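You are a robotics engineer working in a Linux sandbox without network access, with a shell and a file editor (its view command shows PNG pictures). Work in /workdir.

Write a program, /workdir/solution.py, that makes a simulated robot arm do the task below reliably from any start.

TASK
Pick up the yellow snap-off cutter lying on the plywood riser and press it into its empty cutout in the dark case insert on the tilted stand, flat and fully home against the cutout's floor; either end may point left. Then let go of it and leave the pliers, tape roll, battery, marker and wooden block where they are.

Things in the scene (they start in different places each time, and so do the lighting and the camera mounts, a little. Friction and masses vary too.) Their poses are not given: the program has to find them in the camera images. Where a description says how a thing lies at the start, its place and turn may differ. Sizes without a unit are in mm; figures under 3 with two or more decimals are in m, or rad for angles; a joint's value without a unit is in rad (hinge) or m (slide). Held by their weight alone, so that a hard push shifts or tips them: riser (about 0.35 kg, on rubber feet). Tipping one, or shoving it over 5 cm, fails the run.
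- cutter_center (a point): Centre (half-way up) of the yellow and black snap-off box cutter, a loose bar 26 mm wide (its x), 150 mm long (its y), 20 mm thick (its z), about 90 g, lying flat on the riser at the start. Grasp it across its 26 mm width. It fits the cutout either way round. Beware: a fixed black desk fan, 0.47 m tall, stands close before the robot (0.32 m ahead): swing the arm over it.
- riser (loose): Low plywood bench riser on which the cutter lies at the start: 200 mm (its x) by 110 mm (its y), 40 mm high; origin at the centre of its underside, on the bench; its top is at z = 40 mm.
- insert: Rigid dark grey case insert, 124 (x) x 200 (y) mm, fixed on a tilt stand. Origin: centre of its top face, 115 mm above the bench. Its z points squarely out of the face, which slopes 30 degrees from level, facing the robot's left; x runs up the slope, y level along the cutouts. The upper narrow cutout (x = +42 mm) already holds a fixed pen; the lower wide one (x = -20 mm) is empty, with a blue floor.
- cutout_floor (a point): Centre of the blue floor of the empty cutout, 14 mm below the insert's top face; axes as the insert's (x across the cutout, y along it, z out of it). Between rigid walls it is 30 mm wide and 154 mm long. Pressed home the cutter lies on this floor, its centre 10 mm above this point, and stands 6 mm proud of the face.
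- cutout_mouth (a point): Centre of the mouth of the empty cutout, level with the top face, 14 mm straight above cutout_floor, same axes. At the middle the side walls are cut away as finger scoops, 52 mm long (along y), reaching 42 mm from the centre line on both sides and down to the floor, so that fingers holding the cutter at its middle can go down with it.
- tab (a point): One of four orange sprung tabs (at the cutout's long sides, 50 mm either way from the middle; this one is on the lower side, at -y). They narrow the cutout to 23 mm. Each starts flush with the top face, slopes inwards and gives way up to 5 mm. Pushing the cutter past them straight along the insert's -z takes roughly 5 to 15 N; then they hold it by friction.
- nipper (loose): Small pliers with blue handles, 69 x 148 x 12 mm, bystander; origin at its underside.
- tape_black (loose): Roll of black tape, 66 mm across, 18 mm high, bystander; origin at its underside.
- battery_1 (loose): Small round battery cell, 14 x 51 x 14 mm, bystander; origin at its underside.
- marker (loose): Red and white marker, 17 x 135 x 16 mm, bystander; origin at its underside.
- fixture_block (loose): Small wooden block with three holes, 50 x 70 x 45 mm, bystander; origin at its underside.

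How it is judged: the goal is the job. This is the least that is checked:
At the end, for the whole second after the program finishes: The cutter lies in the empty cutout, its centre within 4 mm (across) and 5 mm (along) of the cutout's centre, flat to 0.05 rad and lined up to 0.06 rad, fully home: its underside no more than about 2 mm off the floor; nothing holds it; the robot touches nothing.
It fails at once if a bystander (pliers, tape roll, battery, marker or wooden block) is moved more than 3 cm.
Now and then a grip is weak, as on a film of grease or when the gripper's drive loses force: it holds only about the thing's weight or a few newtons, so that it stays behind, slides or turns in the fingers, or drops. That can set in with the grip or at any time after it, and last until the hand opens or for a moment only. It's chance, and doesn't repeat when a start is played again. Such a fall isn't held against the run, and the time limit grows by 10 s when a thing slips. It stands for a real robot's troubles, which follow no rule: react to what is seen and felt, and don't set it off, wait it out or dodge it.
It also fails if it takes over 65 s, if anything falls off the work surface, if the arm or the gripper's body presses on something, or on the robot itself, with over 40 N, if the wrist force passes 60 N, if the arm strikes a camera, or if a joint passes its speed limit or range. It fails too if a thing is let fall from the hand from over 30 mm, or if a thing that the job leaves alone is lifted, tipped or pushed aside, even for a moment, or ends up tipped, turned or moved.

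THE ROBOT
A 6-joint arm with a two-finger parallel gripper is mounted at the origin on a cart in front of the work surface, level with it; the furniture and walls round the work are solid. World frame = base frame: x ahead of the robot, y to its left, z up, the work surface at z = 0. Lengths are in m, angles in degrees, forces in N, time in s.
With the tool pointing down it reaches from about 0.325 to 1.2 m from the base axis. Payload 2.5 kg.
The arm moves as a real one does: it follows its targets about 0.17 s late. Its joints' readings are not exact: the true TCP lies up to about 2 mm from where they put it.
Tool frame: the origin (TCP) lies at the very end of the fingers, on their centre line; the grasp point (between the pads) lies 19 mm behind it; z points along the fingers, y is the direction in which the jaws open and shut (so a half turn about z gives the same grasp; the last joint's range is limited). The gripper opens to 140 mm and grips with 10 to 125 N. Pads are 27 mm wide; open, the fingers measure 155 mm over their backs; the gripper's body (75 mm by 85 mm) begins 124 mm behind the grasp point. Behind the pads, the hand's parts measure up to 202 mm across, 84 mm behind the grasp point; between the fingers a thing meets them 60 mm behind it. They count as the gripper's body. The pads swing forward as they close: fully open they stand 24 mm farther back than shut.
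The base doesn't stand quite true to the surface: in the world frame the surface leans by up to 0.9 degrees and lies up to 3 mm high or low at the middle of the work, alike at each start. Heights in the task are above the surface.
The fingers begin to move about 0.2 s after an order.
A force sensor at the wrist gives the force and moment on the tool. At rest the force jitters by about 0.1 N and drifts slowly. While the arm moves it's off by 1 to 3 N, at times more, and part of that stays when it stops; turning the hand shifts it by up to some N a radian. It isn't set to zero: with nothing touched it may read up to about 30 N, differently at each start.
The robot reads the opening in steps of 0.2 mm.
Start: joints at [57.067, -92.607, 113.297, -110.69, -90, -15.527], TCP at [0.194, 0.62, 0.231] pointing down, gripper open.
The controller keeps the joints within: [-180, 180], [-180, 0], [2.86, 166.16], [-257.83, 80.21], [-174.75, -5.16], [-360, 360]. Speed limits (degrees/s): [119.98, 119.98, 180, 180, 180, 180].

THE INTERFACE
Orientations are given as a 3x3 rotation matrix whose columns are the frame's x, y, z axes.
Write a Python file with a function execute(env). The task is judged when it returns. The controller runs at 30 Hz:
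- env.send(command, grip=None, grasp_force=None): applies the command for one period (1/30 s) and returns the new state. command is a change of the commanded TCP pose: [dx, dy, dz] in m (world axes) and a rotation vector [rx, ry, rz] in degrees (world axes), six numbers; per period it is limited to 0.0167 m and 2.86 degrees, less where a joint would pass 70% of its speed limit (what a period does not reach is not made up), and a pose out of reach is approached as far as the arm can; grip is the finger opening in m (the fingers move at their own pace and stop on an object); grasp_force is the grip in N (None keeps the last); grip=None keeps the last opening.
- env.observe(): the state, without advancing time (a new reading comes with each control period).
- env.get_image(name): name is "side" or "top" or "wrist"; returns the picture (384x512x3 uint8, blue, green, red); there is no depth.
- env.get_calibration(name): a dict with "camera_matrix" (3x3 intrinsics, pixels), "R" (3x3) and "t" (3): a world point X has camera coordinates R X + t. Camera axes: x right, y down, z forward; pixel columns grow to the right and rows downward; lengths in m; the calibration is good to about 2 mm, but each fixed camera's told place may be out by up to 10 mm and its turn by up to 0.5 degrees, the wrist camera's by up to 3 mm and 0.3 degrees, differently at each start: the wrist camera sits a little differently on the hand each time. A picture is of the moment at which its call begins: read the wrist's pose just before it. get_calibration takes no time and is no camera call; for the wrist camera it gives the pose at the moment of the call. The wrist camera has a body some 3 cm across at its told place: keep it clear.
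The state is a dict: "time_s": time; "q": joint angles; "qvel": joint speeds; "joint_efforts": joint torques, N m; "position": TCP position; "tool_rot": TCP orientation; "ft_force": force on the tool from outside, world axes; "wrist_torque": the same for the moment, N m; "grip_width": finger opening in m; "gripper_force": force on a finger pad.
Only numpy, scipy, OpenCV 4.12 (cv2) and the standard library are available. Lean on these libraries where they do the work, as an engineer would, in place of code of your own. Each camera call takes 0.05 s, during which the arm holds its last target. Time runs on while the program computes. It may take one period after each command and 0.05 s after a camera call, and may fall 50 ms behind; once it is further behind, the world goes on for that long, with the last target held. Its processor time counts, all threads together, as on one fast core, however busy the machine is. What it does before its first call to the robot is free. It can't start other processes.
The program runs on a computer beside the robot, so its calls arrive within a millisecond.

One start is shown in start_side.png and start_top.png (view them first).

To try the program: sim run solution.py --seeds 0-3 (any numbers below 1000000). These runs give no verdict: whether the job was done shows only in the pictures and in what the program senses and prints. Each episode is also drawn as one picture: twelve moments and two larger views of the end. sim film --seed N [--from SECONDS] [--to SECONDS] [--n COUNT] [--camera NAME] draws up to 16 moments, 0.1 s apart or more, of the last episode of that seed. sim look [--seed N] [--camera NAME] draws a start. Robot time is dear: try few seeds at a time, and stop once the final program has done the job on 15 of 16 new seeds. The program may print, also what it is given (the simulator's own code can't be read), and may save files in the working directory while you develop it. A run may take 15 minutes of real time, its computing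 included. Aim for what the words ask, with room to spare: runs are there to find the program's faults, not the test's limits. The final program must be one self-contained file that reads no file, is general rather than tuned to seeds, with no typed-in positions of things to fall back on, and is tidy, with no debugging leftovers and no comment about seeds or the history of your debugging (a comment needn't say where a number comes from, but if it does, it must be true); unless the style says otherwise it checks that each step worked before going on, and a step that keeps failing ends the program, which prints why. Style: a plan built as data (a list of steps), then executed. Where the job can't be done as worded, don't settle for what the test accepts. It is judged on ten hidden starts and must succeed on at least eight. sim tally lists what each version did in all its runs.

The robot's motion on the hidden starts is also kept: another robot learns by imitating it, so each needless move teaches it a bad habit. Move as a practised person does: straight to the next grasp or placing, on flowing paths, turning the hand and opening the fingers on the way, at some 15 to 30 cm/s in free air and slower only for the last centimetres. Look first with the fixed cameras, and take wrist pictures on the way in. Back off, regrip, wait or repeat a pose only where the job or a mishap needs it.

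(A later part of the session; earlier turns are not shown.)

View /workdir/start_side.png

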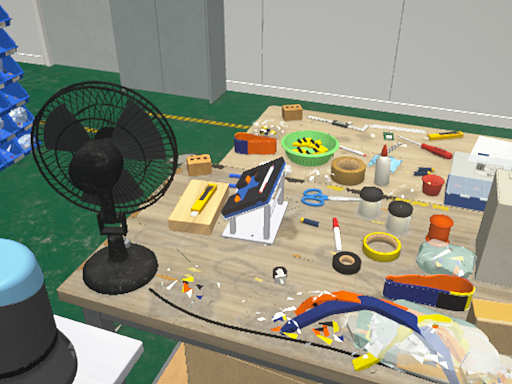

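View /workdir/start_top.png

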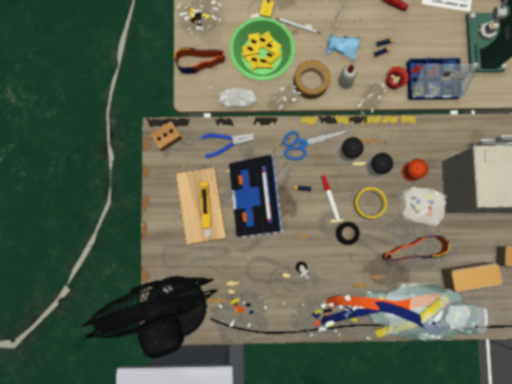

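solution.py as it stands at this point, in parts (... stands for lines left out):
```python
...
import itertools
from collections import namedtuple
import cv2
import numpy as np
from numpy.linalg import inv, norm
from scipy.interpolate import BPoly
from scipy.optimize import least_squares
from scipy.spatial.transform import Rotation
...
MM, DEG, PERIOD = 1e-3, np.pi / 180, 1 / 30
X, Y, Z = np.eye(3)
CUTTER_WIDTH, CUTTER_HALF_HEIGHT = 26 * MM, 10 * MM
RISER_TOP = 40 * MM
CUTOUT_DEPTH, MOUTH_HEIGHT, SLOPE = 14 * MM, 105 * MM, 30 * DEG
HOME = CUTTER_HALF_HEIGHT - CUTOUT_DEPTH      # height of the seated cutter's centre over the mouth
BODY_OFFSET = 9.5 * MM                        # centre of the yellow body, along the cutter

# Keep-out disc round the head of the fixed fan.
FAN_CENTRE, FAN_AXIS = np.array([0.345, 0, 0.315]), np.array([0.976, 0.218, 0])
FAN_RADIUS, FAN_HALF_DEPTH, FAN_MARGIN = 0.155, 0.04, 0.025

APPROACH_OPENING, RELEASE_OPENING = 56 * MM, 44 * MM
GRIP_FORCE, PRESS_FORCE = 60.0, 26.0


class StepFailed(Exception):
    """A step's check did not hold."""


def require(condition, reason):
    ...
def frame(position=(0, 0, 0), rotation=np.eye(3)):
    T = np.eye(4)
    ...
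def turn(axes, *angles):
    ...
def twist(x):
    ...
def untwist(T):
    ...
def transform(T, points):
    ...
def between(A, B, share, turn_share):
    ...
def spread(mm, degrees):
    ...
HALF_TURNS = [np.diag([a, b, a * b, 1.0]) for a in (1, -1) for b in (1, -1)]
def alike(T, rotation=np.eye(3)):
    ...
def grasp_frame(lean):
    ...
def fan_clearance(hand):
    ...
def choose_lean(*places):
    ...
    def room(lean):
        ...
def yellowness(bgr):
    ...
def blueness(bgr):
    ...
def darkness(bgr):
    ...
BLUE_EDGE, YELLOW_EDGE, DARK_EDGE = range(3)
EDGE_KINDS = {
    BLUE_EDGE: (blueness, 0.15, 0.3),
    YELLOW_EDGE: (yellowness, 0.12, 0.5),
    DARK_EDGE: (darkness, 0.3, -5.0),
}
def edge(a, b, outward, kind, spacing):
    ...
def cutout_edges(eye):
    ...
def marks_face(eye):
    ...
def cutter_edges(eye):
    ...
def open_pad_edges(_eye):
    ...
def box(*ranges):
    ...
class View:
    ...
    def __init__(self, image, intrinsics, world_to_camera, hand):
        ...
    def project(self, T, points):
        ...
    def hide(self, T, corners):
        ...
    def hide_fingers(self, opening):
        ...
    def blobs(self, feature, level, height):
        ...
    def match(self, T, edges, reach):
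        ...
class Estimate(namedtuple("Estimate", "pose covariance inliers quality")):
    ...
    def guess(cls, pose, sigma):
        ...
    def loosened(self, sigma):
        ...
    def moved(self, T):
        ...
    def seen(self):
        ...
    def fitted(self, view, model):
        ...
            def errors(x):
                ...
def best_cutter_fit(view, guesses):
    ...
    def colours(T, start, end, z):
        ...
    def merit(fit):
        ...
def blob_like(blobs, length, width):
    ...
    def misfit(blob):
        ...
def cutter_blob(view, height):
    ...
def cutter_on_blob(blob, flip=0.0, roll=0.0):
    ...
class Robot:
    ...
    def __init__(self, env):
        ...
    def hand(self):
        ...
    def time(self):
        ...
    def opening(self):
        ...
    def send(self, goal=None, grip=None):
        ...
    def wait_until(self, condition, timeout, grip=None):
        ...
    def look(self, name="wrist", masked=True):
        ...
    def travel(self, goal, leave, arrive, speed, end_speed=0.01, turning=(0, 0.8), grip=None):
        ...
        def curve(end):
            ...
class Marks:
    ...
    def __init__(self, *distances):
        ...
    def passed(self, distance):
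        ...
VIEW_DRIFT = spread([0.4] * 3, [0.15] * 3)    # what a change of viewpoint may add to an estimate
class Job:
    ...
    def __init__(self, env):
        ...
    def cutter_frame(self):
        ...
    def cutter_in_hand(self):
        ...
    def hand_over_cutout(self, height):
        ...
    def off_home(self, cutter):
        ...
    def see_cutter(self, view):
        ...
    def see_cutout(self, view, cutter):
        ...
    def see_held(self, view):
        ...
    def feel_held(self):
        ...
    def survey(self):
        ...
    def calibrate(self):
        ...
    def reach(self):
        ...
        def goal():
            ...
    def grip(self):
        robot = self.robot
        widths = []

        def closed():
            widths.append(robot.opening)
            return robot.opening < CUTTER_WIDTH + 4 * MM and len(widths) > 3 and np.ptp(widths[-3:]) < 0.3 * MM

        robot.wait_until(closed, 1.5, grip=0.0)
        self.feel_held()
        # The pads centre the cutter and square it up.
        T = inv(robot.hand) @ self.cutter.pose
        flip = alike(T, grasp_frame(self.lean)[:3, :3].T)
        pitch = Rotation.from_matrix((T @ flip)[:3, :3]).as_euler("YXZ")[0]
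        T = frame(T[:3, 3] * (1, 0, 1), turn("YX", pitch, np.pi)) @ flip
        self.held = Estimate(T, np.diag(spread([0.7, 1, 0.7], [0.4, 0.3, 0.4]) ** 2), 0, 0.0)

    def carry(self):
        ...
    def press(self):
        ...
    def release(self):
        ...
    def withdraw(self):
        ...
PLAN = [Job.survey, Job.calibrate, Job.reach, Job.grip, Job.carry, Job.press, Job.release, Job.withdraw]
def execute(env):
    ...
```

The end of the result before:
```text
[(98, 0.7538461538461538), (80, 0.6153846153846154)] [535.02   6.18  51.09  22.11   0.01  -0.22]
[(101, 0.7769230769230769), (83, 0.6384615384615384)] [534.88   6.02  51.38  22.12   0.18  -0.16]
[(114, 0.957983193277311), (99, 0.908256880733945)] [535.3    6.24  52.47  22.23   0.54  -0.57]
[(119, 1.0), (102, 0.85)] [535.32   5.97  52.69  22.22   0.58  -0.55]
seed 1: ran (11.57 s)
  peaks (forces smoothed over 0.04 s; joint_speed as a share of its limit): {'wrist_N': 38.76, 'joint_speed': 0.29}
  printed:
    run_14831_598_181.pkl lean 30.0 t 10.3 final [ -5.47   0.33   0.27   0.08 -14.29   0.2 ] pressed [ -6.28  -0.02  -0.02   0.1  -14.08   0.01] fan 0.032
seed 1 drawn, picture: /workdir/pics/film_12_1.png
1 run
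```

```bash
cd /workdir; python3 an.py 14831 5.6 10.3 2
```

View /workdir/m_a.png

```text
1 0.05 open_p 66 1.00 [ 192.06  620.59  231.94 -107.39   -0.01  180.  ] d [-0.4  -2.39 -0.71  0.01 -0.   -0.01] sd [0.06 0.05 0.15 0.03 0.03 0.03] 8ms
2 2.67 cutter 99 0.76 [534.85   6.05  50.79  22.1    0.1   -0.18] d [ 1.26  0.83  0.79  0.1  -0.18  0.11] sd [0.65 0.39 0.95 0.5  0.33 0.19] 14ms
2 2.67 cutter 81 0.62 [ 552.47   13.23   50.91 -157.94   -0.08    0.05] d [-1.28 -0.89  0.91 -0.08  0.05  0.07] sd [0.84 0.6  1.48 0.52 0.49 0.24] 15ms
3 2.88 cutter 101 0.81 [534.77   5.94  51.26  22.14   0.26  -0.22] d [-0.12 -0.08  0.47  0.15 -0.04  0.04] sd [0.52 0.18 0.67 0.41 0.24 0.13] 7ms
4 3.07 cutter 124 1.00 [535.02   6.07  52.17  22.2    0.66  -0.45] d [ 0.28  0.03  0.91  0.4  -0.23  0.06] sd [0.39 0.06 0.47 0.32 0.18 0.08] 8ms
5 3.32 cutter 130 1.00 [535.18   5.86  52.62  22.25   0.78  -0.48] d [ 0.08 -0.25  0.45  0.12 -0.02  0.05] sd [0.3  0.05 0.33 0.29 0.14 0.06] 8ms
6 4.67 cutter 22 0.50 [535.21   4.73  69.34  22.52   0.73 179.71] d [-0.01 -0.25  1.23  0.01  0.12 -0.3 ] sd [0.67 0.12 0.72 0.4  0.42 0.16] 4ms
6 4.67 cutter 38 0.95 [530.85   3.56  61.38  21.92   0.83 169.33] d [  4.53   0.21   9.17  -0.06 -10.27   0.3 ] sd [0.66 0.18 0.73 0.46 0.22 0.26] 12ms
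6 4.67 cutout 0 0.00 [ 599.23 -179.3   105.      4.99  -30.     -0.  ] d [ 0.  0.  0. -0. -0.  0.] sd [4.02 3.8  3.3  0.72 1.18 1.77] 0ms
7 5.28 cutter 37 0.95 [560.8  -66.19 144.1   11.32 -17.01 176.85] d [ 1.11  0.13  1.02 -0.08  0.4   0.07] sd [0.62 0.14 0.48 0.43 0.18 0.21] 8ms
7 5.28 cutout 89 0.83 [ 599.04 -180.61  104.4     5.71  -29.17    0.33] d [-0.3  -0.81 -1.16  0.83 -0.02  0.62] sd [0.35 0.2  0.64 0.18 0.19 0.08] 8ms
8 5.47 cutter 38 0.97 [573.33 -96.68 153.04   7.91 -23.74 179.01] d [ 0.4   0.02  0.31 -0.04  0.12  0.03] sd [0.52 0.12 0.41 0.41 0.16 0.17] 8ms
8 5.47 cutout 75 0.77 [ 599.05 -180.47  104.72    5.69  -29.03    0.36] d [ 0.02 -0.04  0.34  0.13  0.03 -0.02] sd [0.4  0.15 0.56 0.16 0.14 0.09] 4ms
9 5.62 cutter 38 0.97 [ 583.85 -122.64  154.03    6.26  -27.39  179.96] d [ 0.15  0.02  0.12 -0.05  0.    0.01] sd [0.48 0.11 0.38 0.39 0.15 0.16] 7ms
9 5.62 cutout 74 0.81 [ 598.59 -180.88  104.56    5.64  -29.11    0.32] d [-0.49 -0.24 -0.32 -0.07 -0.02 -0.04] sd [0.34 0.1  0.44 0.15 0.13 0.09] 6ms
10 5.80 cutter 38 0.97 [ 592.5  -147.5   146.17    5.66  -28.84 -179.64] d [ 0.3  -0.01  0.25 -0.03  0.06 -0.  ] sd [0.48 0.11 0.38 0.38 0.15 0.15] 4ms
10 5.80 cutout 57 0.71 [ 598.39 -181.06  104.6     5.69  -29.03    0.41] d [-0.21 -0.16 -0.04  0.07  0.07  0.04] sd [0.37 0.1  0.41 0.17 0.14 0.1 ] 8ms
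11 6.48 cutter 38 0.97 [ 597.3  -173.4   118.46    5.68  -29.   -179.78] d [ 0.4  -0.03  0.12 -0.02 -0.19  0.01] sd [0.48 0.1  0.38 0.37 0.15 0.14] 7ms
11 6.48 cutout 49 0.66 [ 598.37 -181.37  104.75    5.75  -28.9     0.65] d [-0.06 -0.34 -0.02  0.13  0.21  0.06] sd [0.49 0.14 0.42 0.16 0.13 0.16] 8ms
12 8.93 cutter 6 0.15 [ 598.71 -182.22  103.26    5.76  -28.87 -179.48] d [-0.38 -0.07 -0.55 -0.01 -0.14  0.02] sd [0.68 0.13 0.6  0.37 0.33 0.15] 8ms
12 8.93 cutter 30 1.00 [ 592.27 -183.91  101.31    5.77  -28.81  166.59] d [  6.18  -0.04   1.73  -0.06 -14.08   0.02] sd [1.14 0.22 0.83 0.44 0.19 0.27] 12ms
13 9.68 cutter 57 0.71 [ 593.03 -183.4   101.38    5.98  -28.85  166.47] d [-0.85  0.35 -0.08 -0.   -0.21 -0.19] sd [0.72 0.08 0.31 0.44 0.13 0.13] 8ms
13 9.68 cutout 36 0.51 [ 598.37 -181.32  104.78    5.76  -28.82    0.75] d [0.01 0.02 0.05 0.09 0.1  0.  ] sd [0.6  0.16 0.45 0.17 0.15 0.19] 8ms
5.62 [ 0.65  8.3  65.7 ] [-6.39 28.   83.64] [0. 0. 0.] [0. 0. 0.] 21.8 65
5.73 [ 2.49  2.94 53.07] [-1.65 14.96 71.93] [-0.32  0.05  0.13] [ 0.02  0.01 -0.02] 21.8 65
5.80 [ 2.95  1.51 46.64] [ 0.36  9.66 64.7 ] [ 0.56 -1.39 -1.06] [-0.06 -0.1   0.05] 21.8 65
5.92 [ 3.29  0.5  37.57] [ 2.11  4.1  52.66] [-0.61 -0.47 -0.8 ] [-0.01 -0.01  0.02] 21.8 65
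5.98 [ 3.35  0.27 33.71] [ 2.76  2.35 46.66] [-1.04 -1.72 -1.6 ] [-0.02 -0.09  0.04] 21.8 65
6.05 [ 3.38  0.16 30.82] [ 3.02  1.4  40.98] [ 0.3  -2.09 -1.12] [-0.   -0.11  0.03] 21.8 65
6.12 [ 3.4   0.11 29.72] [ 3.14  0.82 36.44] [ 0.16 -0.76 -1.16] [-0.01 -0.11  0.02] 21.8 65
6.18 [ 3.4   0.09 29.18] [ 3.18  0.54 33.15] [ 0.01 -1.13 -1.23] [ 0.01 -0.11  0.  ] 21.8 65
6.25 [ 3.41  0.09 28.54] [ 3.23  0.34 31.14] [-0.02 -0.95 -0.69] [ 0.02 -0.09  0.01] 21.8 65
6.32 [ 3.41  0.08 27.89] [ 3.3   0.24 29.91] [-0.26 -0.93 -1.25] [ 0.01 -0.07  0.01] 21.8 65
6.38 [ 3.41  0.08 27.22] [ 3.35  0.15 29.  ] [-0.28 -0.92 -1.04] [ 0.02 -0.07  0.01] 21.8 65
6.45 [ 3.41  0.08 26.55] [ 3.34  0.13 28.21] [ 0.07 -1.05 -0.98] [ 0.01 -0.04  0.01] 21.8 65
6.57 [ 3.66 -0.1  25.93] [ 3.37  0.09 27.11] [-0.77 -0.94  2.08] [0.01 0.62 0.01] 21.8 65
6.63 [ 3.84 -0.24 25.29] [ 3.37  0.07 26.7 ] [-1.08 -1.    3.29] [ 0.06  0.89 -0.01] 21.8 65
6.70 [ 3.88 -0.27 24.63] [ 3.58 -0.03 26.24] [-1.73 -1.46  4.49] [ 0.05  1.17 -0.02] 21.8 65
6.77 [ 3.89 -0.28 23.97] [ 3.75 -0.17 25.71] [-1.73 -1.17  5.97] [ 0.05  1.49 -0.03] 21.8 65
6.83 [ 3.9  -0.28 23.3 ] [ 3.84 -0.23 25.14] [-2.13 -0.68  6.89] [ 0.04  1.8  -0.01] 21.8 65
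6.90 [ 3.9  -0.28 22.63] [ 3.86 -0.3  24.57] [-2.43 -0.91  8.38] [ 0.02  2.1  -0.02] 21.8 65
6.97 [ 3.9  -0.28 21.97] [ 3.9  -0.27 23.95] [-2.9  -0.99  9.97] [ 0.01  2.38 -0.01] 21.8 65
7.03 [ 3.9  -0.28 21.3 ] [ 3.9  -0.33 23.35] [-2.91 -1.06 10.88] [ 0.01  2.65 -0.02] 21.8 66
7.10 [ 3.9  -0.28 20.63] [ 3.91 -0.34 22.7 ] [-3.42 -1.03 11.92] [ 0.01  2.89 -0.02] 21.8 66
7.17 [ 3.9  -0.28 19.97] [ 3.94 -0.33 22.07] [-3.14 -0.86 10.9 ] [ 0.01  2.64 -0.01] 21.8 66
7.23 [ 3.9  -0.28 19.3 ] [ 3.94 -0.39 21.41] [-2.47 -1.27  9.58] [-0.02  2.31 -0.  ] 21.8 66
7.30 [ 3.9  -0.28 18.63] [ 3.94 -0.35 20.71] [-3.42 -1.33 11.04] [-0.03  2.76 -0.  ] 21.8 66
7.37 [ 3.9  -0.28 17.97] [ 3.96 -0.38 20.06] [-3.36 -1.38 10.67] [-0.04  2.56  0.01] 21.8 66
7.43 [ 3.9  -0.28 17.3 ] [ 3.95 -0.36 19.4 ] [-3.19 -1.21 10.63] [-0.    2.57 -0.02] 21.8 66
7.50 [ 3.9  -0.28 16.63] [ 3.94 -0.37 18.73] [-3.27 -1.39 11.17] [-0.03  2.65  0.  ] 21.8 66
7.57 [ 3.9  -0.28 15.97] [ 3.94 -0.34 18.05] [-3.25 -1.29  9.98] [-0.03  2.46  0.01] 21.8 66
7.63 [ 3.9  -0.28 15.3 ] [ 3.94 -0.34 17.39] [-3.44 -1.11 11.17] [-0.03  2.73  0.01] 21.8 66
7.70 [ 3.9  -0.28 14.63] [ 3.92 -0.35 16.71] [-2.8  -1.4  10.68] [-0.01  2.5   0.  ] 21.8 66
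7.77 [ 3.9  -0.28 13.97] [ 3.97 -0.36 16.05] [-2.8  -1.57 10.34] [-0.02  2.44  0.01] 21.8 66
7.83 [ 3.9  -0.28 13.3 ] [ 3.92 -0.37 15.38] [-4.09 -1.31 12.17] [-0.08  3.04  0.01] 21.8 66
7.90 [ 3.9  -0.28 12.65] [ 3.88 -0.28 14.75] [-3.79  0.3  13.64] [ 0.36  3.43 -0.43] 21.8 66
7.97 [ 3.9  -0.28 12.04] [ 3.82 -0.22 14.13] [-4.43  0.35 14.41] [ 0.38  3.81 -0.46] 21.8 66
8.03 [ 3.9  -0.28 11.51] [ 3.79 -0.19 13.53] [-5.61 -0.18 17.31] [ 0.17  4.71 -0.24] 21.8 66
8.10 [ 3.9  -0.28 11.05] [ 3.79 -0.26 13.04] [-5.84 -0.32 17.68] [ 0.17  4.81 -0.25] 21.8 67
8.17 [ 3.9  -0.28 10.66] [ 3.8  -0.24 12.46] [-3.17 -0.27 12.83] [ 0.25  3.17 -0.27] 21.8 66
8.23 [ 3.9  -0.28 10.29] [ 3.83 -0.26 11.89] [-4.77  0.07 12.86] [ 0.21  3.57 -0.28] 21.8 66
8.30 [ 3.9  -0.28  9.95] [ 3.76 -0.23 11.38] [-5.55 -0.31 14.2 ] [ 0.15  3.87 -0.25] 21.8 67
8.37 [ 3.9  -0.28  9.65] [ 3.77 -0.21 10.98] [-4.8  -0.34 12.8 ] [ 0.21  3.49 -0.28] 21.8 67
8.43 [ 3.9  -0.28  9.38] [ 3.75 -0.21 10.63] [-5.54 -0.29 13.66] [ 0.15  3.92 -0.25] 21.8 67
8.50 [ 3.9  -0.28  9.15] [ 3.73 -0.21 10.32] [-4.94 -0.34 13.12] [ 0.16  3.67 -0.27] 21.8 67
8.57 [ 3.9  -0.28  8.93] [ 3.72 -0.23 10.07] [-6.   -0.34 13.31] [ 0.12  3.9  -0.24] 21.8 67
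8.63 [ 3.9  -0.28  8.73] [ 3.75 -0.21  9.92] [-5.98  0.07 20.44] [ 0.26  5.51 -0.35] 21.8 67
8.70 [ 3.9  -0.28  8.56] [ 3.76 -0.25  9.85] [-6.54  0.37 24.36] [ 0.3   6.56 -0.41] 21.8 67
8.77 [ 3.9  -0.28  8.42] [ 3.79 -0.23  9.79] [-7.04  0.39 27.7 ] [ 0.35  7.45 -0.45] 21.8 68
8.83 [ 3.9  -0.28  8.3 ] [ 3.79 -0.24  9.75] [-7.57  0.7  30.98] [ 0.39  8.27 -0.5 ] 21.8 68
8.90 [ 3.9  -0.28  8.21] [ 3.81 -0.32  9.72] [-7.93  0.88 33.48] [ 0.44  8.94 -0.54] 21.8 68
9.02 [ 3.9  -0.28  8.18] [ 3.82 -0.26  9.65] [-8.46  1.12 36.5 ] [ 0.46  9.76 -0.58] 21.8 68
9.08 [ 3.9  -0.28  8.18] [ 3.82 -0.28  9.66] [-8.66  1.16 37.25] [ 0.47  9.96 -0.62] 21.8 68
9.15 [ 3.9  -0.28  8.18] [ 3.81 -0.26  9.66] [-8.63  1.18 37.55] [ 0.48 10.05 -0.61] 21.8 68
9.22 [ 3.9  -0.28  8.18] [ 4.   -0.34  9.32] [ 1.14 -2.58 -0.64] [-0.21 -0.14  0.18] 27.7 0
9.28 [ 3.9  -0.28  8.18] [ 4.02 -0.35  8.48] [ 0.09 -1.28 -0.38] [-0.09  0.06  0.08] 42.8 0
9.35 [ 5.04 -0.27  9.55] [ 3.91 -0.26  8.28] [-0.21 -1.41 -0.43] [-0.09  0.07  0.07] 44.0 0
9.42 [ 7.6  -0.23 12.61] [ 4.18 -0.21  8.6 ] [-0.43 -1.19 -0.68] [-0.08  0.06  0.08] 44.0 0
9.48 [11.59 -0.18 17.39] [ 5.18 -0.19  9.82] [-0.49 -1.17 -0.93] [-0.09  0.07  0.08] 44.0 0
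9.55 [17.   -0.11 23.88] [ 7.36 -0.17 12.43] [-0.27 -1.21 -0.5 ] [-0.1   0.07  0.09] 44.0 0
9.62 [23.5  -0.03 31.67] [10.82 -0.14 16.59] [-1.13 -1.67 -0.69] [-0.1   0.07  0.08] 44.0 0
9.68 [29.57  0.05 38.93] [15.61 -0.13 22.25] [ 0.04 -2.02 -0.82] [-0.09  0.07  0.07] 44.0 0
9.80 [38.64  0.17 49.8 ] [24.85 -0.09 33.06] [-0.45 -2.9  -0.09] [-0.13  0.07  0.1 ] 44.0 0
9.87 [42.94  0.22 54.95] [30.12  0.04 39.49] [ 0.59 -1.71 -0.02] [-0.09  0.08  0.07] 44.0 0
9.93 [46.6   0.27 59.34] [35.66  0.06 46.  ] [ 0.59 -1.25 -0.31] [-0.09  0.07  0.07] 44.0 0
10.00 [49.62  0.31 62.96] [40.44  0.08 51.73] [ 0.82 -1.12  0.01] [-0.09  0.06  0.08] 44.0 0
10.07 [51.99  0.34 65.8 ] [44.48  0.18 56.58] [ 0.86 -1.46 -0.07] [-0.1   0.07  0.08] 44.0 0
10.13 [53.73  0.36 67.88] [47.82  0.21 60.6 ] [ 0.61 -1.72  0.01] [-0.09  0.06  0.07] 44.0 0
10.20 [54.82  0.38 69.19] [50.5   0.26 63.85] [ 0.35 -1.63  0.64] [-0.09  0.06  0.06] 44.0 0
10.27 [55.16  0.38 69.59] [52.49  0.29 66.29] [ 0.59 -2.09  0.19] [-0.09  0.06  0.08] 44.0 0
```

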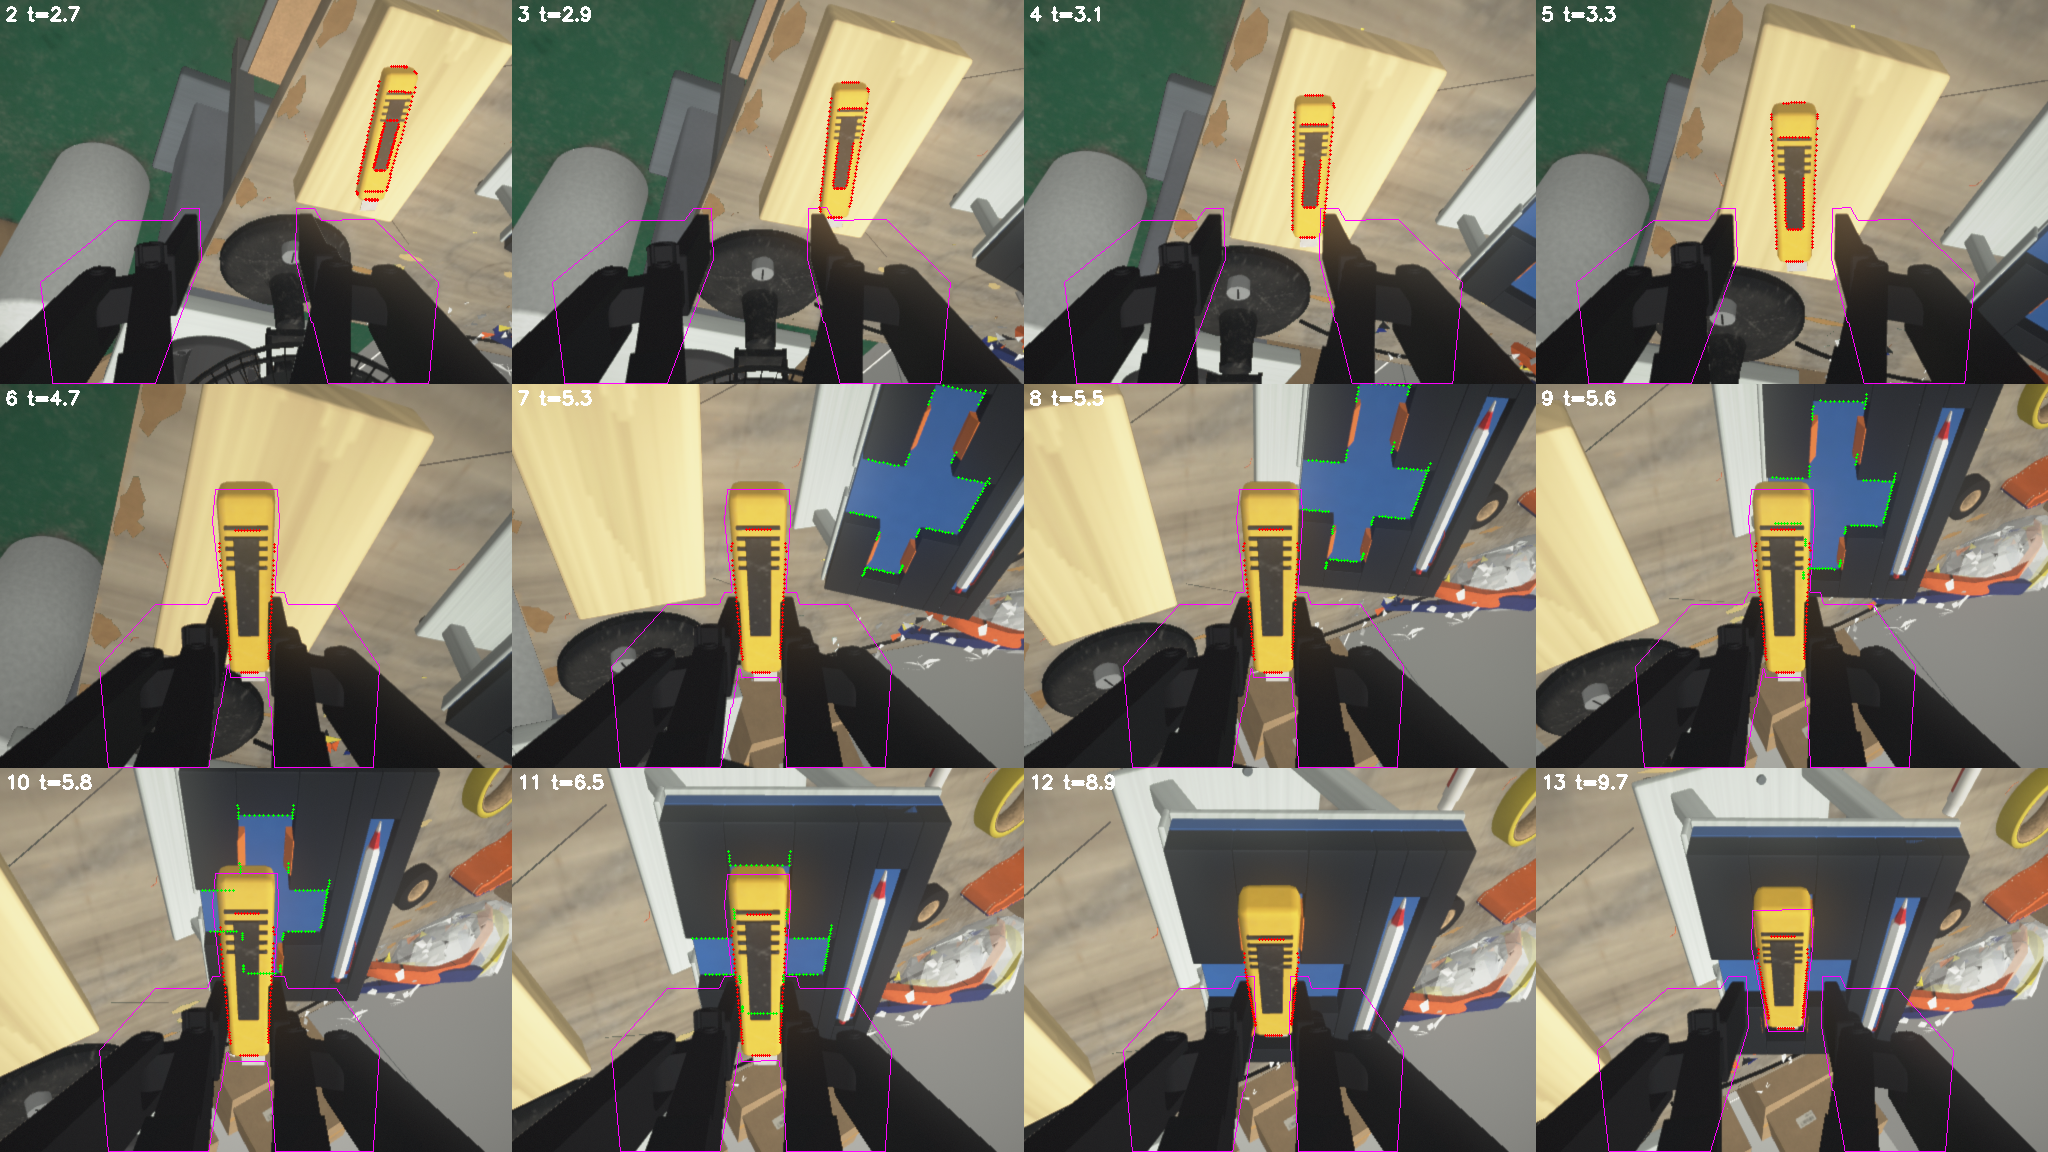

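```bash
cd /workdir; python3 - <<'E'
s=open('solution.py').read()
s=s.replace('''        pitch = Rotation.from_matrix((T @ flip)[:3, :3]).as_euler("YXZ")[0]
        T = frame(T[:3, 3] * (1, 0, 1), turn("YX", pitch, np.pi)) @ flip
''','''        along = (T @ flip)[:3, 0]
        T = frame(T[:3, 3] * (1, 0, 1), turn("YX", np.arctan2(-along[2], along[0]), np.pi)) @ flip
''').replace("GRIP_FORCE, PRESS_FORCE = 60.0, 26.0","GRIP_FORCE, PRESS_FORCE = 60.0, 24.0")
open('solution.py','w').write(s)
E
cat solution.py hook.py > dev.py && sim run dev.py --seeds 1;  python3 an.py $(ls -t d/run*|head -1|cut -d_ -f2) 6 9.6 2
```

View /workdir/m_a.png

```text
seed 1: ran (12.17 s)
  peaks (forces smoothed over 0.04 s; joint_speed as a share of its limit): {'wrist_N': 29.16, 'joint_speed': 0.24}
  printed:
    run_14874_598_181.pkl lean 30.0 t 10.9 final [-0.8   0.54 -1.58 -0.11 -0.42  0.  ] pressed [-0.55  0.01 -1.11  0.01 -0.43 -0.  ] fan 0.032
seed 1 drawn, picture: /workdir/pics/film_13_1.png
1 run
1 0.05 open_p 66 1.00 [ 192.06  620.59  231.94 -107.39   -0.01  180.  ] d [-0.4  -2.39 -0.71  0.01 -0.   -0.01] sd [0.06 0.05 0.15 0.03 0.03 0.03] 8ms
2 2.67 cutter 99 0.76 [534.85   6.05  50.79  22.1    0.1   -0.18] d [ 1.26  0.83  0.79  0.1  -0.18  0.11] sd [0.65 0.39 0.95 0.5  0.33 0.19] 12ms
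2 2.67 cutter 81 0.62 [ 552.47   13.23   50.91 -157.94   -0.08    0.05] d [-1.28 -0.89  0.91 -0.08  0.05  0.07] sd [0.84 0.6  1.48 0.52 0.49 0.24] 8ms
3 2.88 cutter 101 0.81 [534.77   5.94  51.26  22.14   0.26  -0.22] d [-0.12 -0.08  0.47  0.15 -0.04  0.04] sd [0.52 0.18 0.67 0.41 0.24 0.13] 8ms
4 3.07 cutter 124 1.00 [535.02   6.07  52.17  22.2    0.66  -0.45] d [ 0.28  0.03  0.91  0.4  -0.23  0.06] sd [0.39 0.06 0.47 0.32 0.18 0.08] 7ms
5 3.32 cutter 130 1.00 [535.18   5.86  52.62  22.25   0.78  -0.48] d [ 0.08 -0.25  0.45  0.12 -0.02  0.05] sd [0.3  0.05 0.33 0.29 0.14 0.06] 8ms
6 4.67 cutter 100 1.00 [535.46   5.09  68.28  22.24   0.74  -0.7 ] d [ 0.38 -0.02 -2.3   0.   -0.29  0.03] sd [0.24 0.07 0.25 0.34 0.13 0.09] 8ms
6 4.67 cutout 0 0.00 [ 599.23 -179.3   105.      4.99  -30.     -0.  ] d [ 0.  0.  0. -0. -0.  0.] sd [4.02 3.8  3.3  0.72 1.18 1.77] 0ms
7 5.28 cutter 99 0.99 [564.29 -64.74 148.49  12.29 -17.49   1.02] d [-0.26  0.02 -0.32 -0.01  0.09  0.02] sd [0.25 0.07 0.25 0.31 0.13 0.08] 4ms
7 5.28 cutout 96 0.86 [ 599.1  -180.72  104.32    5.71  -29.3     0.31] d [-0.25 -0.88 -1.29  0.7  -0.05  0.63] sd [0.24 0.17 0.57 0.19 0.2  0.07] 8ms
8 5.47 cutter 96 0.96 [576.15 -95.66 155.98   8.59 -24.16   0.83] d [-0.19 -0.   -0.18 -0.03  0.06  0.01] sd [0.25 0.06 0.25 0.29 0.12 0.07] 8ms
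8 5.47 cutout 91 0.82 [ 598.97 -180.85  104.4     5.7   -29.18    0.37] d [-0.14 -0.13  0.02  0.12  0.06 -0.01] sd [0.22 0.12 0.45 0.16 0.15 0.07] 8ms
9 5.62 cutter 99 0.99 [ 585.71 -121.88  155.68    6.59  -27.75    0.51] d [ 0.04  0.    0.04 -0.04 -0.01 -0.  ] sd [0.24 0.06 0.25 0.27 0.13 0.07] 8ms
9 5.62 cutout 67 0.86 [ 598.78 -181.07  104.33    5.67  -29.17    0.38] d [-0.21 -0.15 -0.16  0.01  0.03 -0.03] sd [0.25 0.1  0.46 0.2  0.15 0.08] 4ms
10 5.80 cutter 98 0.98 [ 593.43 -147.18  146.77    5.74  -29.15    0.41] d [-0.14  0.03 -0.14 -0.02  0.07 -0.  ] sd [0.25 0.06 0.26 0.25 0.13 0.07] 4ms
10 5.80 cutout 61 0.87 [ 598.6  -181.23  104.41    5.74  -29.02    0.44] d [-0.19 -0.16  0.    0.15  0.02  0.06] sd [0.26 0.09 0.41 0.19 0.16 0.09] 8ms
11 6.48 cutter 99 0.99 [ 597.88 -173.47  118.34    5.76  -29.      0.47] d [-0.03 -0.02 -0.04  0.01  0.01  0.02] sd [0.25 0.06 0.26 0.24 0.13 0.07] 4ms
11 6.48 cutout 57 0.86 [ 598.37 -181.64  104.4     5.8   -28.99    0.66] d [-0.27 -0.34 -0.2   0.03  0.18  0.06] sd [0.3  0.1  0.37 0.17 0.16 0.11] 4ms
12 9.53 cutter 90 0.91 [ 598.01 -184.15   99.94    5.8   -28.98    0.23] d [-0.61  0.09 -0.35  0.   -0.42 -0.02] sd [0.3  0.06 0.29 0.24 0.13 0.06] 7ms
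13 10.28 cutter 120 0.92 [ 597.82 -183.86   99.32    5.74  -29.03    0.34] d [-0.16  0.57 -0.39 -0.04  0.15 -0.06] sd [0.29 0.05 0.28 0.24 0.12 0.06] 7ms
13 10.28 cutout 40 0.71 [ 598.47 -181.57  104.46    5.74  -28.91    0.76] d [ 0.11  0.03  0.08  0.08  0.13 -0.06] sd [0.41 0.11 0.42 0.16 0.18 0.11] 8ms
6.05 [-4.51  0.4  23.06] [-4.76  1.68 33.36] [0. 0. 0.] [0. 0. 0.] 22.0 65
6.12 [-4.51  0.34 21.95] [-4.7   1.08 28.74] [-0.15  1.33 -0.06] [-0.01  0.   -0.01] 22.0 65
6.18 [-4.52  0.32 21.41] [-4.7   0.8  25.41] [-0.34  0.94 -0.19] [ 0.01 -0.   -0.02] 22.0 65
6.25 [-4.51  0.32 20.77] [-4.68  0.59 23.38] [-0.33  1.14  0.41] [ 0.02  0.02 -0.01] 22.0 65
6.32 [-4.51  0.31 20.11] [-4.62  0.48 22.14] [-0.57  1.15 -0.2 ] [ 0.01  0.03 -0.02] 22.0 65
6.38 [-4.51  0.31 19.45] [-4.57  0.39 21.23] [-0.57  1.18  0.05] [ 0.01  0.03 -0.01] 22.0 65
6.45 [-4.5   0.31 18.78] [-4.59  0.37 20.43] [-0.22  1.06  0.01] [ 0.01  0.04 -0.02] 22.0 65
6.57 [-4.59  0.14 18.04] [-4.55  0.34 19.26] [-0.33  1.18  0.19] [ 0.01  0.04 -0.02] 22.0 65
6.63 [-4.66  0.02 17.32] [-4.59  0.32 18.75] [-0.22  0.97  0.28] [ 0.03  0.04 -0.02] 22.0 65
6.70 [-4.68 -0.01 16.64] [-4.61  0.24 18.18] [-0.68  0.55  0.16] [ 0.01  0.04 -0.02] 22.0 65
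6.77 [-4.68 -0.02 15.97] [-4.63  0.12 17.56] [-0.35  0.8   0.24] [ 0.01  0.03 -0.03] 22.0 65
6.83 [-4.68 -0.02 15.3 ] [-4.69  0.08 16.91] [-0.34  1.34 -0.12] [ 0.02  0.03 -0.02] 22.0 65
6.90 [-4.68 -0.03 14.63] [-4.71  0.02 16.25] [-0.29  1.08  0.05] [ 0.01  0.02 -0.02] 22.0 65
6.97 [-4.68 -0.03 13.97] [-4.7   0.06 15.58] [-0.47  1.03  0.52] [ 0.01  0.04 -0.02] 22.0 65
7.03 [-4.67 -0.03 13.3 ] [-4.71  0.02 14.91] [-0.09  1.    0.24] [ 0.01  0.03 -0.02] 22.0 65
7.10 [-4.67 -0.03 12.63] [-4.71  0.01 14.22] [-0.41  1.01  0.24] [ 0.02  0.03 -0.02] 22.0 65
7.17 [-4.67 -0.03 11.97] [-4.7   0.04 13.58] [-0.46  1.22  0.21] [ 0.02  0.04 -0.02] 22.0 65
7.23 [-4.67 -0.03 11.3 ] [-4.69 -0.03 12.91] [-0.37  0.9  -0.12] [ 0.02  0.03 -0.03] 22.0 65
7.30 [-4.67 -0.03 10.63] [-4.7   0.02 12.22] [-0.47  0.8  -0.16] [ 0.01  0.03 -0.02] 22.0 65
7.37 [-4.67 -0.03  9.97] [-4.69 -0.01 11.58] [-0.64  0.79  0.36] [ 0.    0.04 -0.02] 22.0 65
7.43 [-4.67 -0.03  9.3 ] [-4.68  0.01 10.92] [-0.29  0.88  0.33] [ 0.01  0.04 -0.02] 22.0 65
7.50 [-4.66 -0.03  8.63] [-4.7   0.   10.26] [-0.45  0.79  0.41] [ 0.02  0.04 -0.02] 22.0 65
7.57 [-4.66 -0.04  7.97] [-4.7   0.01  9.58] [-0.69  0.41  0.54] [-0.16  0.11  0.04] 22.0 65
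7.63 [-4.66 -0.04  7.3 ] [-4.65 -0.03  8.96] [-0.76  1.18  2.6 ] [ 0.05  0.44 -0.04] 22.0 65
7.70 [-4.66 -0.04  6.63] [-4.65 -0.03  8.35] [-0.27  1.17  4.85] [ 0.13  0.77 -0.09] 22.0 65
7.77 [-4.66 -0.04  5.97] [-4.57 -0.06  7.75] [-0.43  1.03  6.01] [ 0.13  1.03 -0.09] 22.0 65
7.83 [-4.66 -0.04  5.3 ] [-4.56 -0.09  7.11] [-0.69  1.42  6.75] [ 0.14  1.13 -0.11] 22.0 65
7.90 [-4.65 -0.04  4.64] [-4.52 -0.09  6.49] [-0.52  1.36  7.01] [ 0.13  1.22 -0.1 ] 22.0 65
7.97 [-4.65 -0.04  4.05] [-4.51 -0.1   5.81] [1.37 1.37 4.27] [ 0.15  0.39 -0.09] 22.0 65
8.03 [-4.65 -0.04  3.52] [-4.53 -0.08  5.15] [0.1  1.53 5.39] [ 0.13  0.87 -0.09] 22.0 65
8.10 [-4.65 -0.04  3.04] [-4.58 -0.06  4.5 ] [-0.35  1.35  2.95] [ 0.13  0.42 -0.09] 22.0 65
8.17 [-4.65 -0.04  2.61] [-4.61 -0.02  3.87] [-0.11  1.22  2.73] [ 0.11  0.45 -0.09] 22.0 65
8.23 [-4.65 -0.04  2.23] [-4.6  -0.05  3.39] [-0.28  1.51  2.66] [ 0.1   0.46 -0.08] 22.0 65
8.30 [-4.65 -0.04  1.89] [-4.62 -0.03  2.89] [-0.5   1.34  2.98] [ 0.09  0.47 -0.09] 22.0 65
8.37 [-4.65 -0.04  1.6 ] [-4.61 -0.01  2.49] [-0.47  1.17  2.84] [ 0.11  0.46 -0.08] 22.0 65
8.43 [-4.65 -0.04  1.33] [-4.6  -0.02  2.14] [-0.3   1.34  2.75] [ 0.1   0.47 -0.09] 22.0 65
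8.50 [-4.65 -0.04  1.1 ] [-4.62 -0.01  1.82] [-0.19  1.3   2.66] [ 0.1   0.46 -0.1 ] 22.0 65
8.57 [-4.65 -0.04  0.89] [-4.63 -0.03  1.57] [-0.48  1.3   2.61] [ 0.09  0.46 -0.09] 22.0 65
8.63 [-4.65 -0.05  0.68] [-4.63 -0.01  1.3 ] [-0.43  1.34  2.78] [ 0.11  0.45 -0.09] 22.0 65
8.70 [-4.65 -0.05  0.48] [-4.63 -0.04  1.07] [-0.42  1.31  2.63] [ 0.09  0.47 -0.1 ] 22.0 65
8.77 [-4.64 -0.05  0.28] [-4.61 -0.01  0.85] [-0.28  1.15  2.64] [ 0.11  0.46 -0.09] 22.0 65
8.83 [-4.64 -0.05  0.08] [-4.62 -0.01  0.65] [-0.39  1.22  2.75] [ 0.09  0.47 -0.1 ] 22.0 65
8.90 [-4.64 -0.05 -0.12] [-4.61 -0.08  0.45] [-0.48  1.21  2.65] [ 0.11  0.47 -0.08] 22.0 65
8.97 [-4.64 -0.05 -0.32] [-4.64 -0.    0.23] [-0.42  1.18  2.66] [ 0.1   0.46 -0.08] 22.0 65
9.03 [-4.64 -0.05 -0.52] [-4.65 -0.01  0.03] [-0.81  1.18  3.36] [ 0.1   0.72 -0.08] 22.0 65
9.10 [-4.64 -0.05 -0.72] [-4.65 -0.02 -0.13] [-1.29  1.23  4.19] [ 0.1   0.91 -0.09] 22.0 65
9.17 [-4.64 -0.05 -0.92] [-4.64 -0.03 -0.32] [-1.66  1.14  4.93] [ 0.11  1.08 -0.09] 22.0 65
9.23 [-4.64 -0.05 -1.12] [-4.64 -0.01 -0.49] [-1.78  1.18  5.74] [ 0.11  1.24 -0.09] 22.0 65
9.30 [-4.64 -0.05 -1.32] [-4.64 -0.06 -0.65] [-2.45  1.32  9.68] [ 0.17  2.12 -0.11] 22.0 66
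9.37 [-4.64 -0.05 -1.5 ] [-4.62 -0.05 -0.71] [-3.65  1.78 14.61] [ 0.35  3.33 -0.23] 22.0 66
9.43 [-4.64 -0.05 -1.65] [-4.6  -0.09 -0.77] [-4.73  2.36 19.16] [ 0.47  4.44 -0.33] 22.0 66
9.50 [-4.64 -0.05 -1.76] [-4.59 -0.1  -0.78] [-5.64  2.8  22.96] [ 0.58  5.38 -0.41] 22.0 67
```

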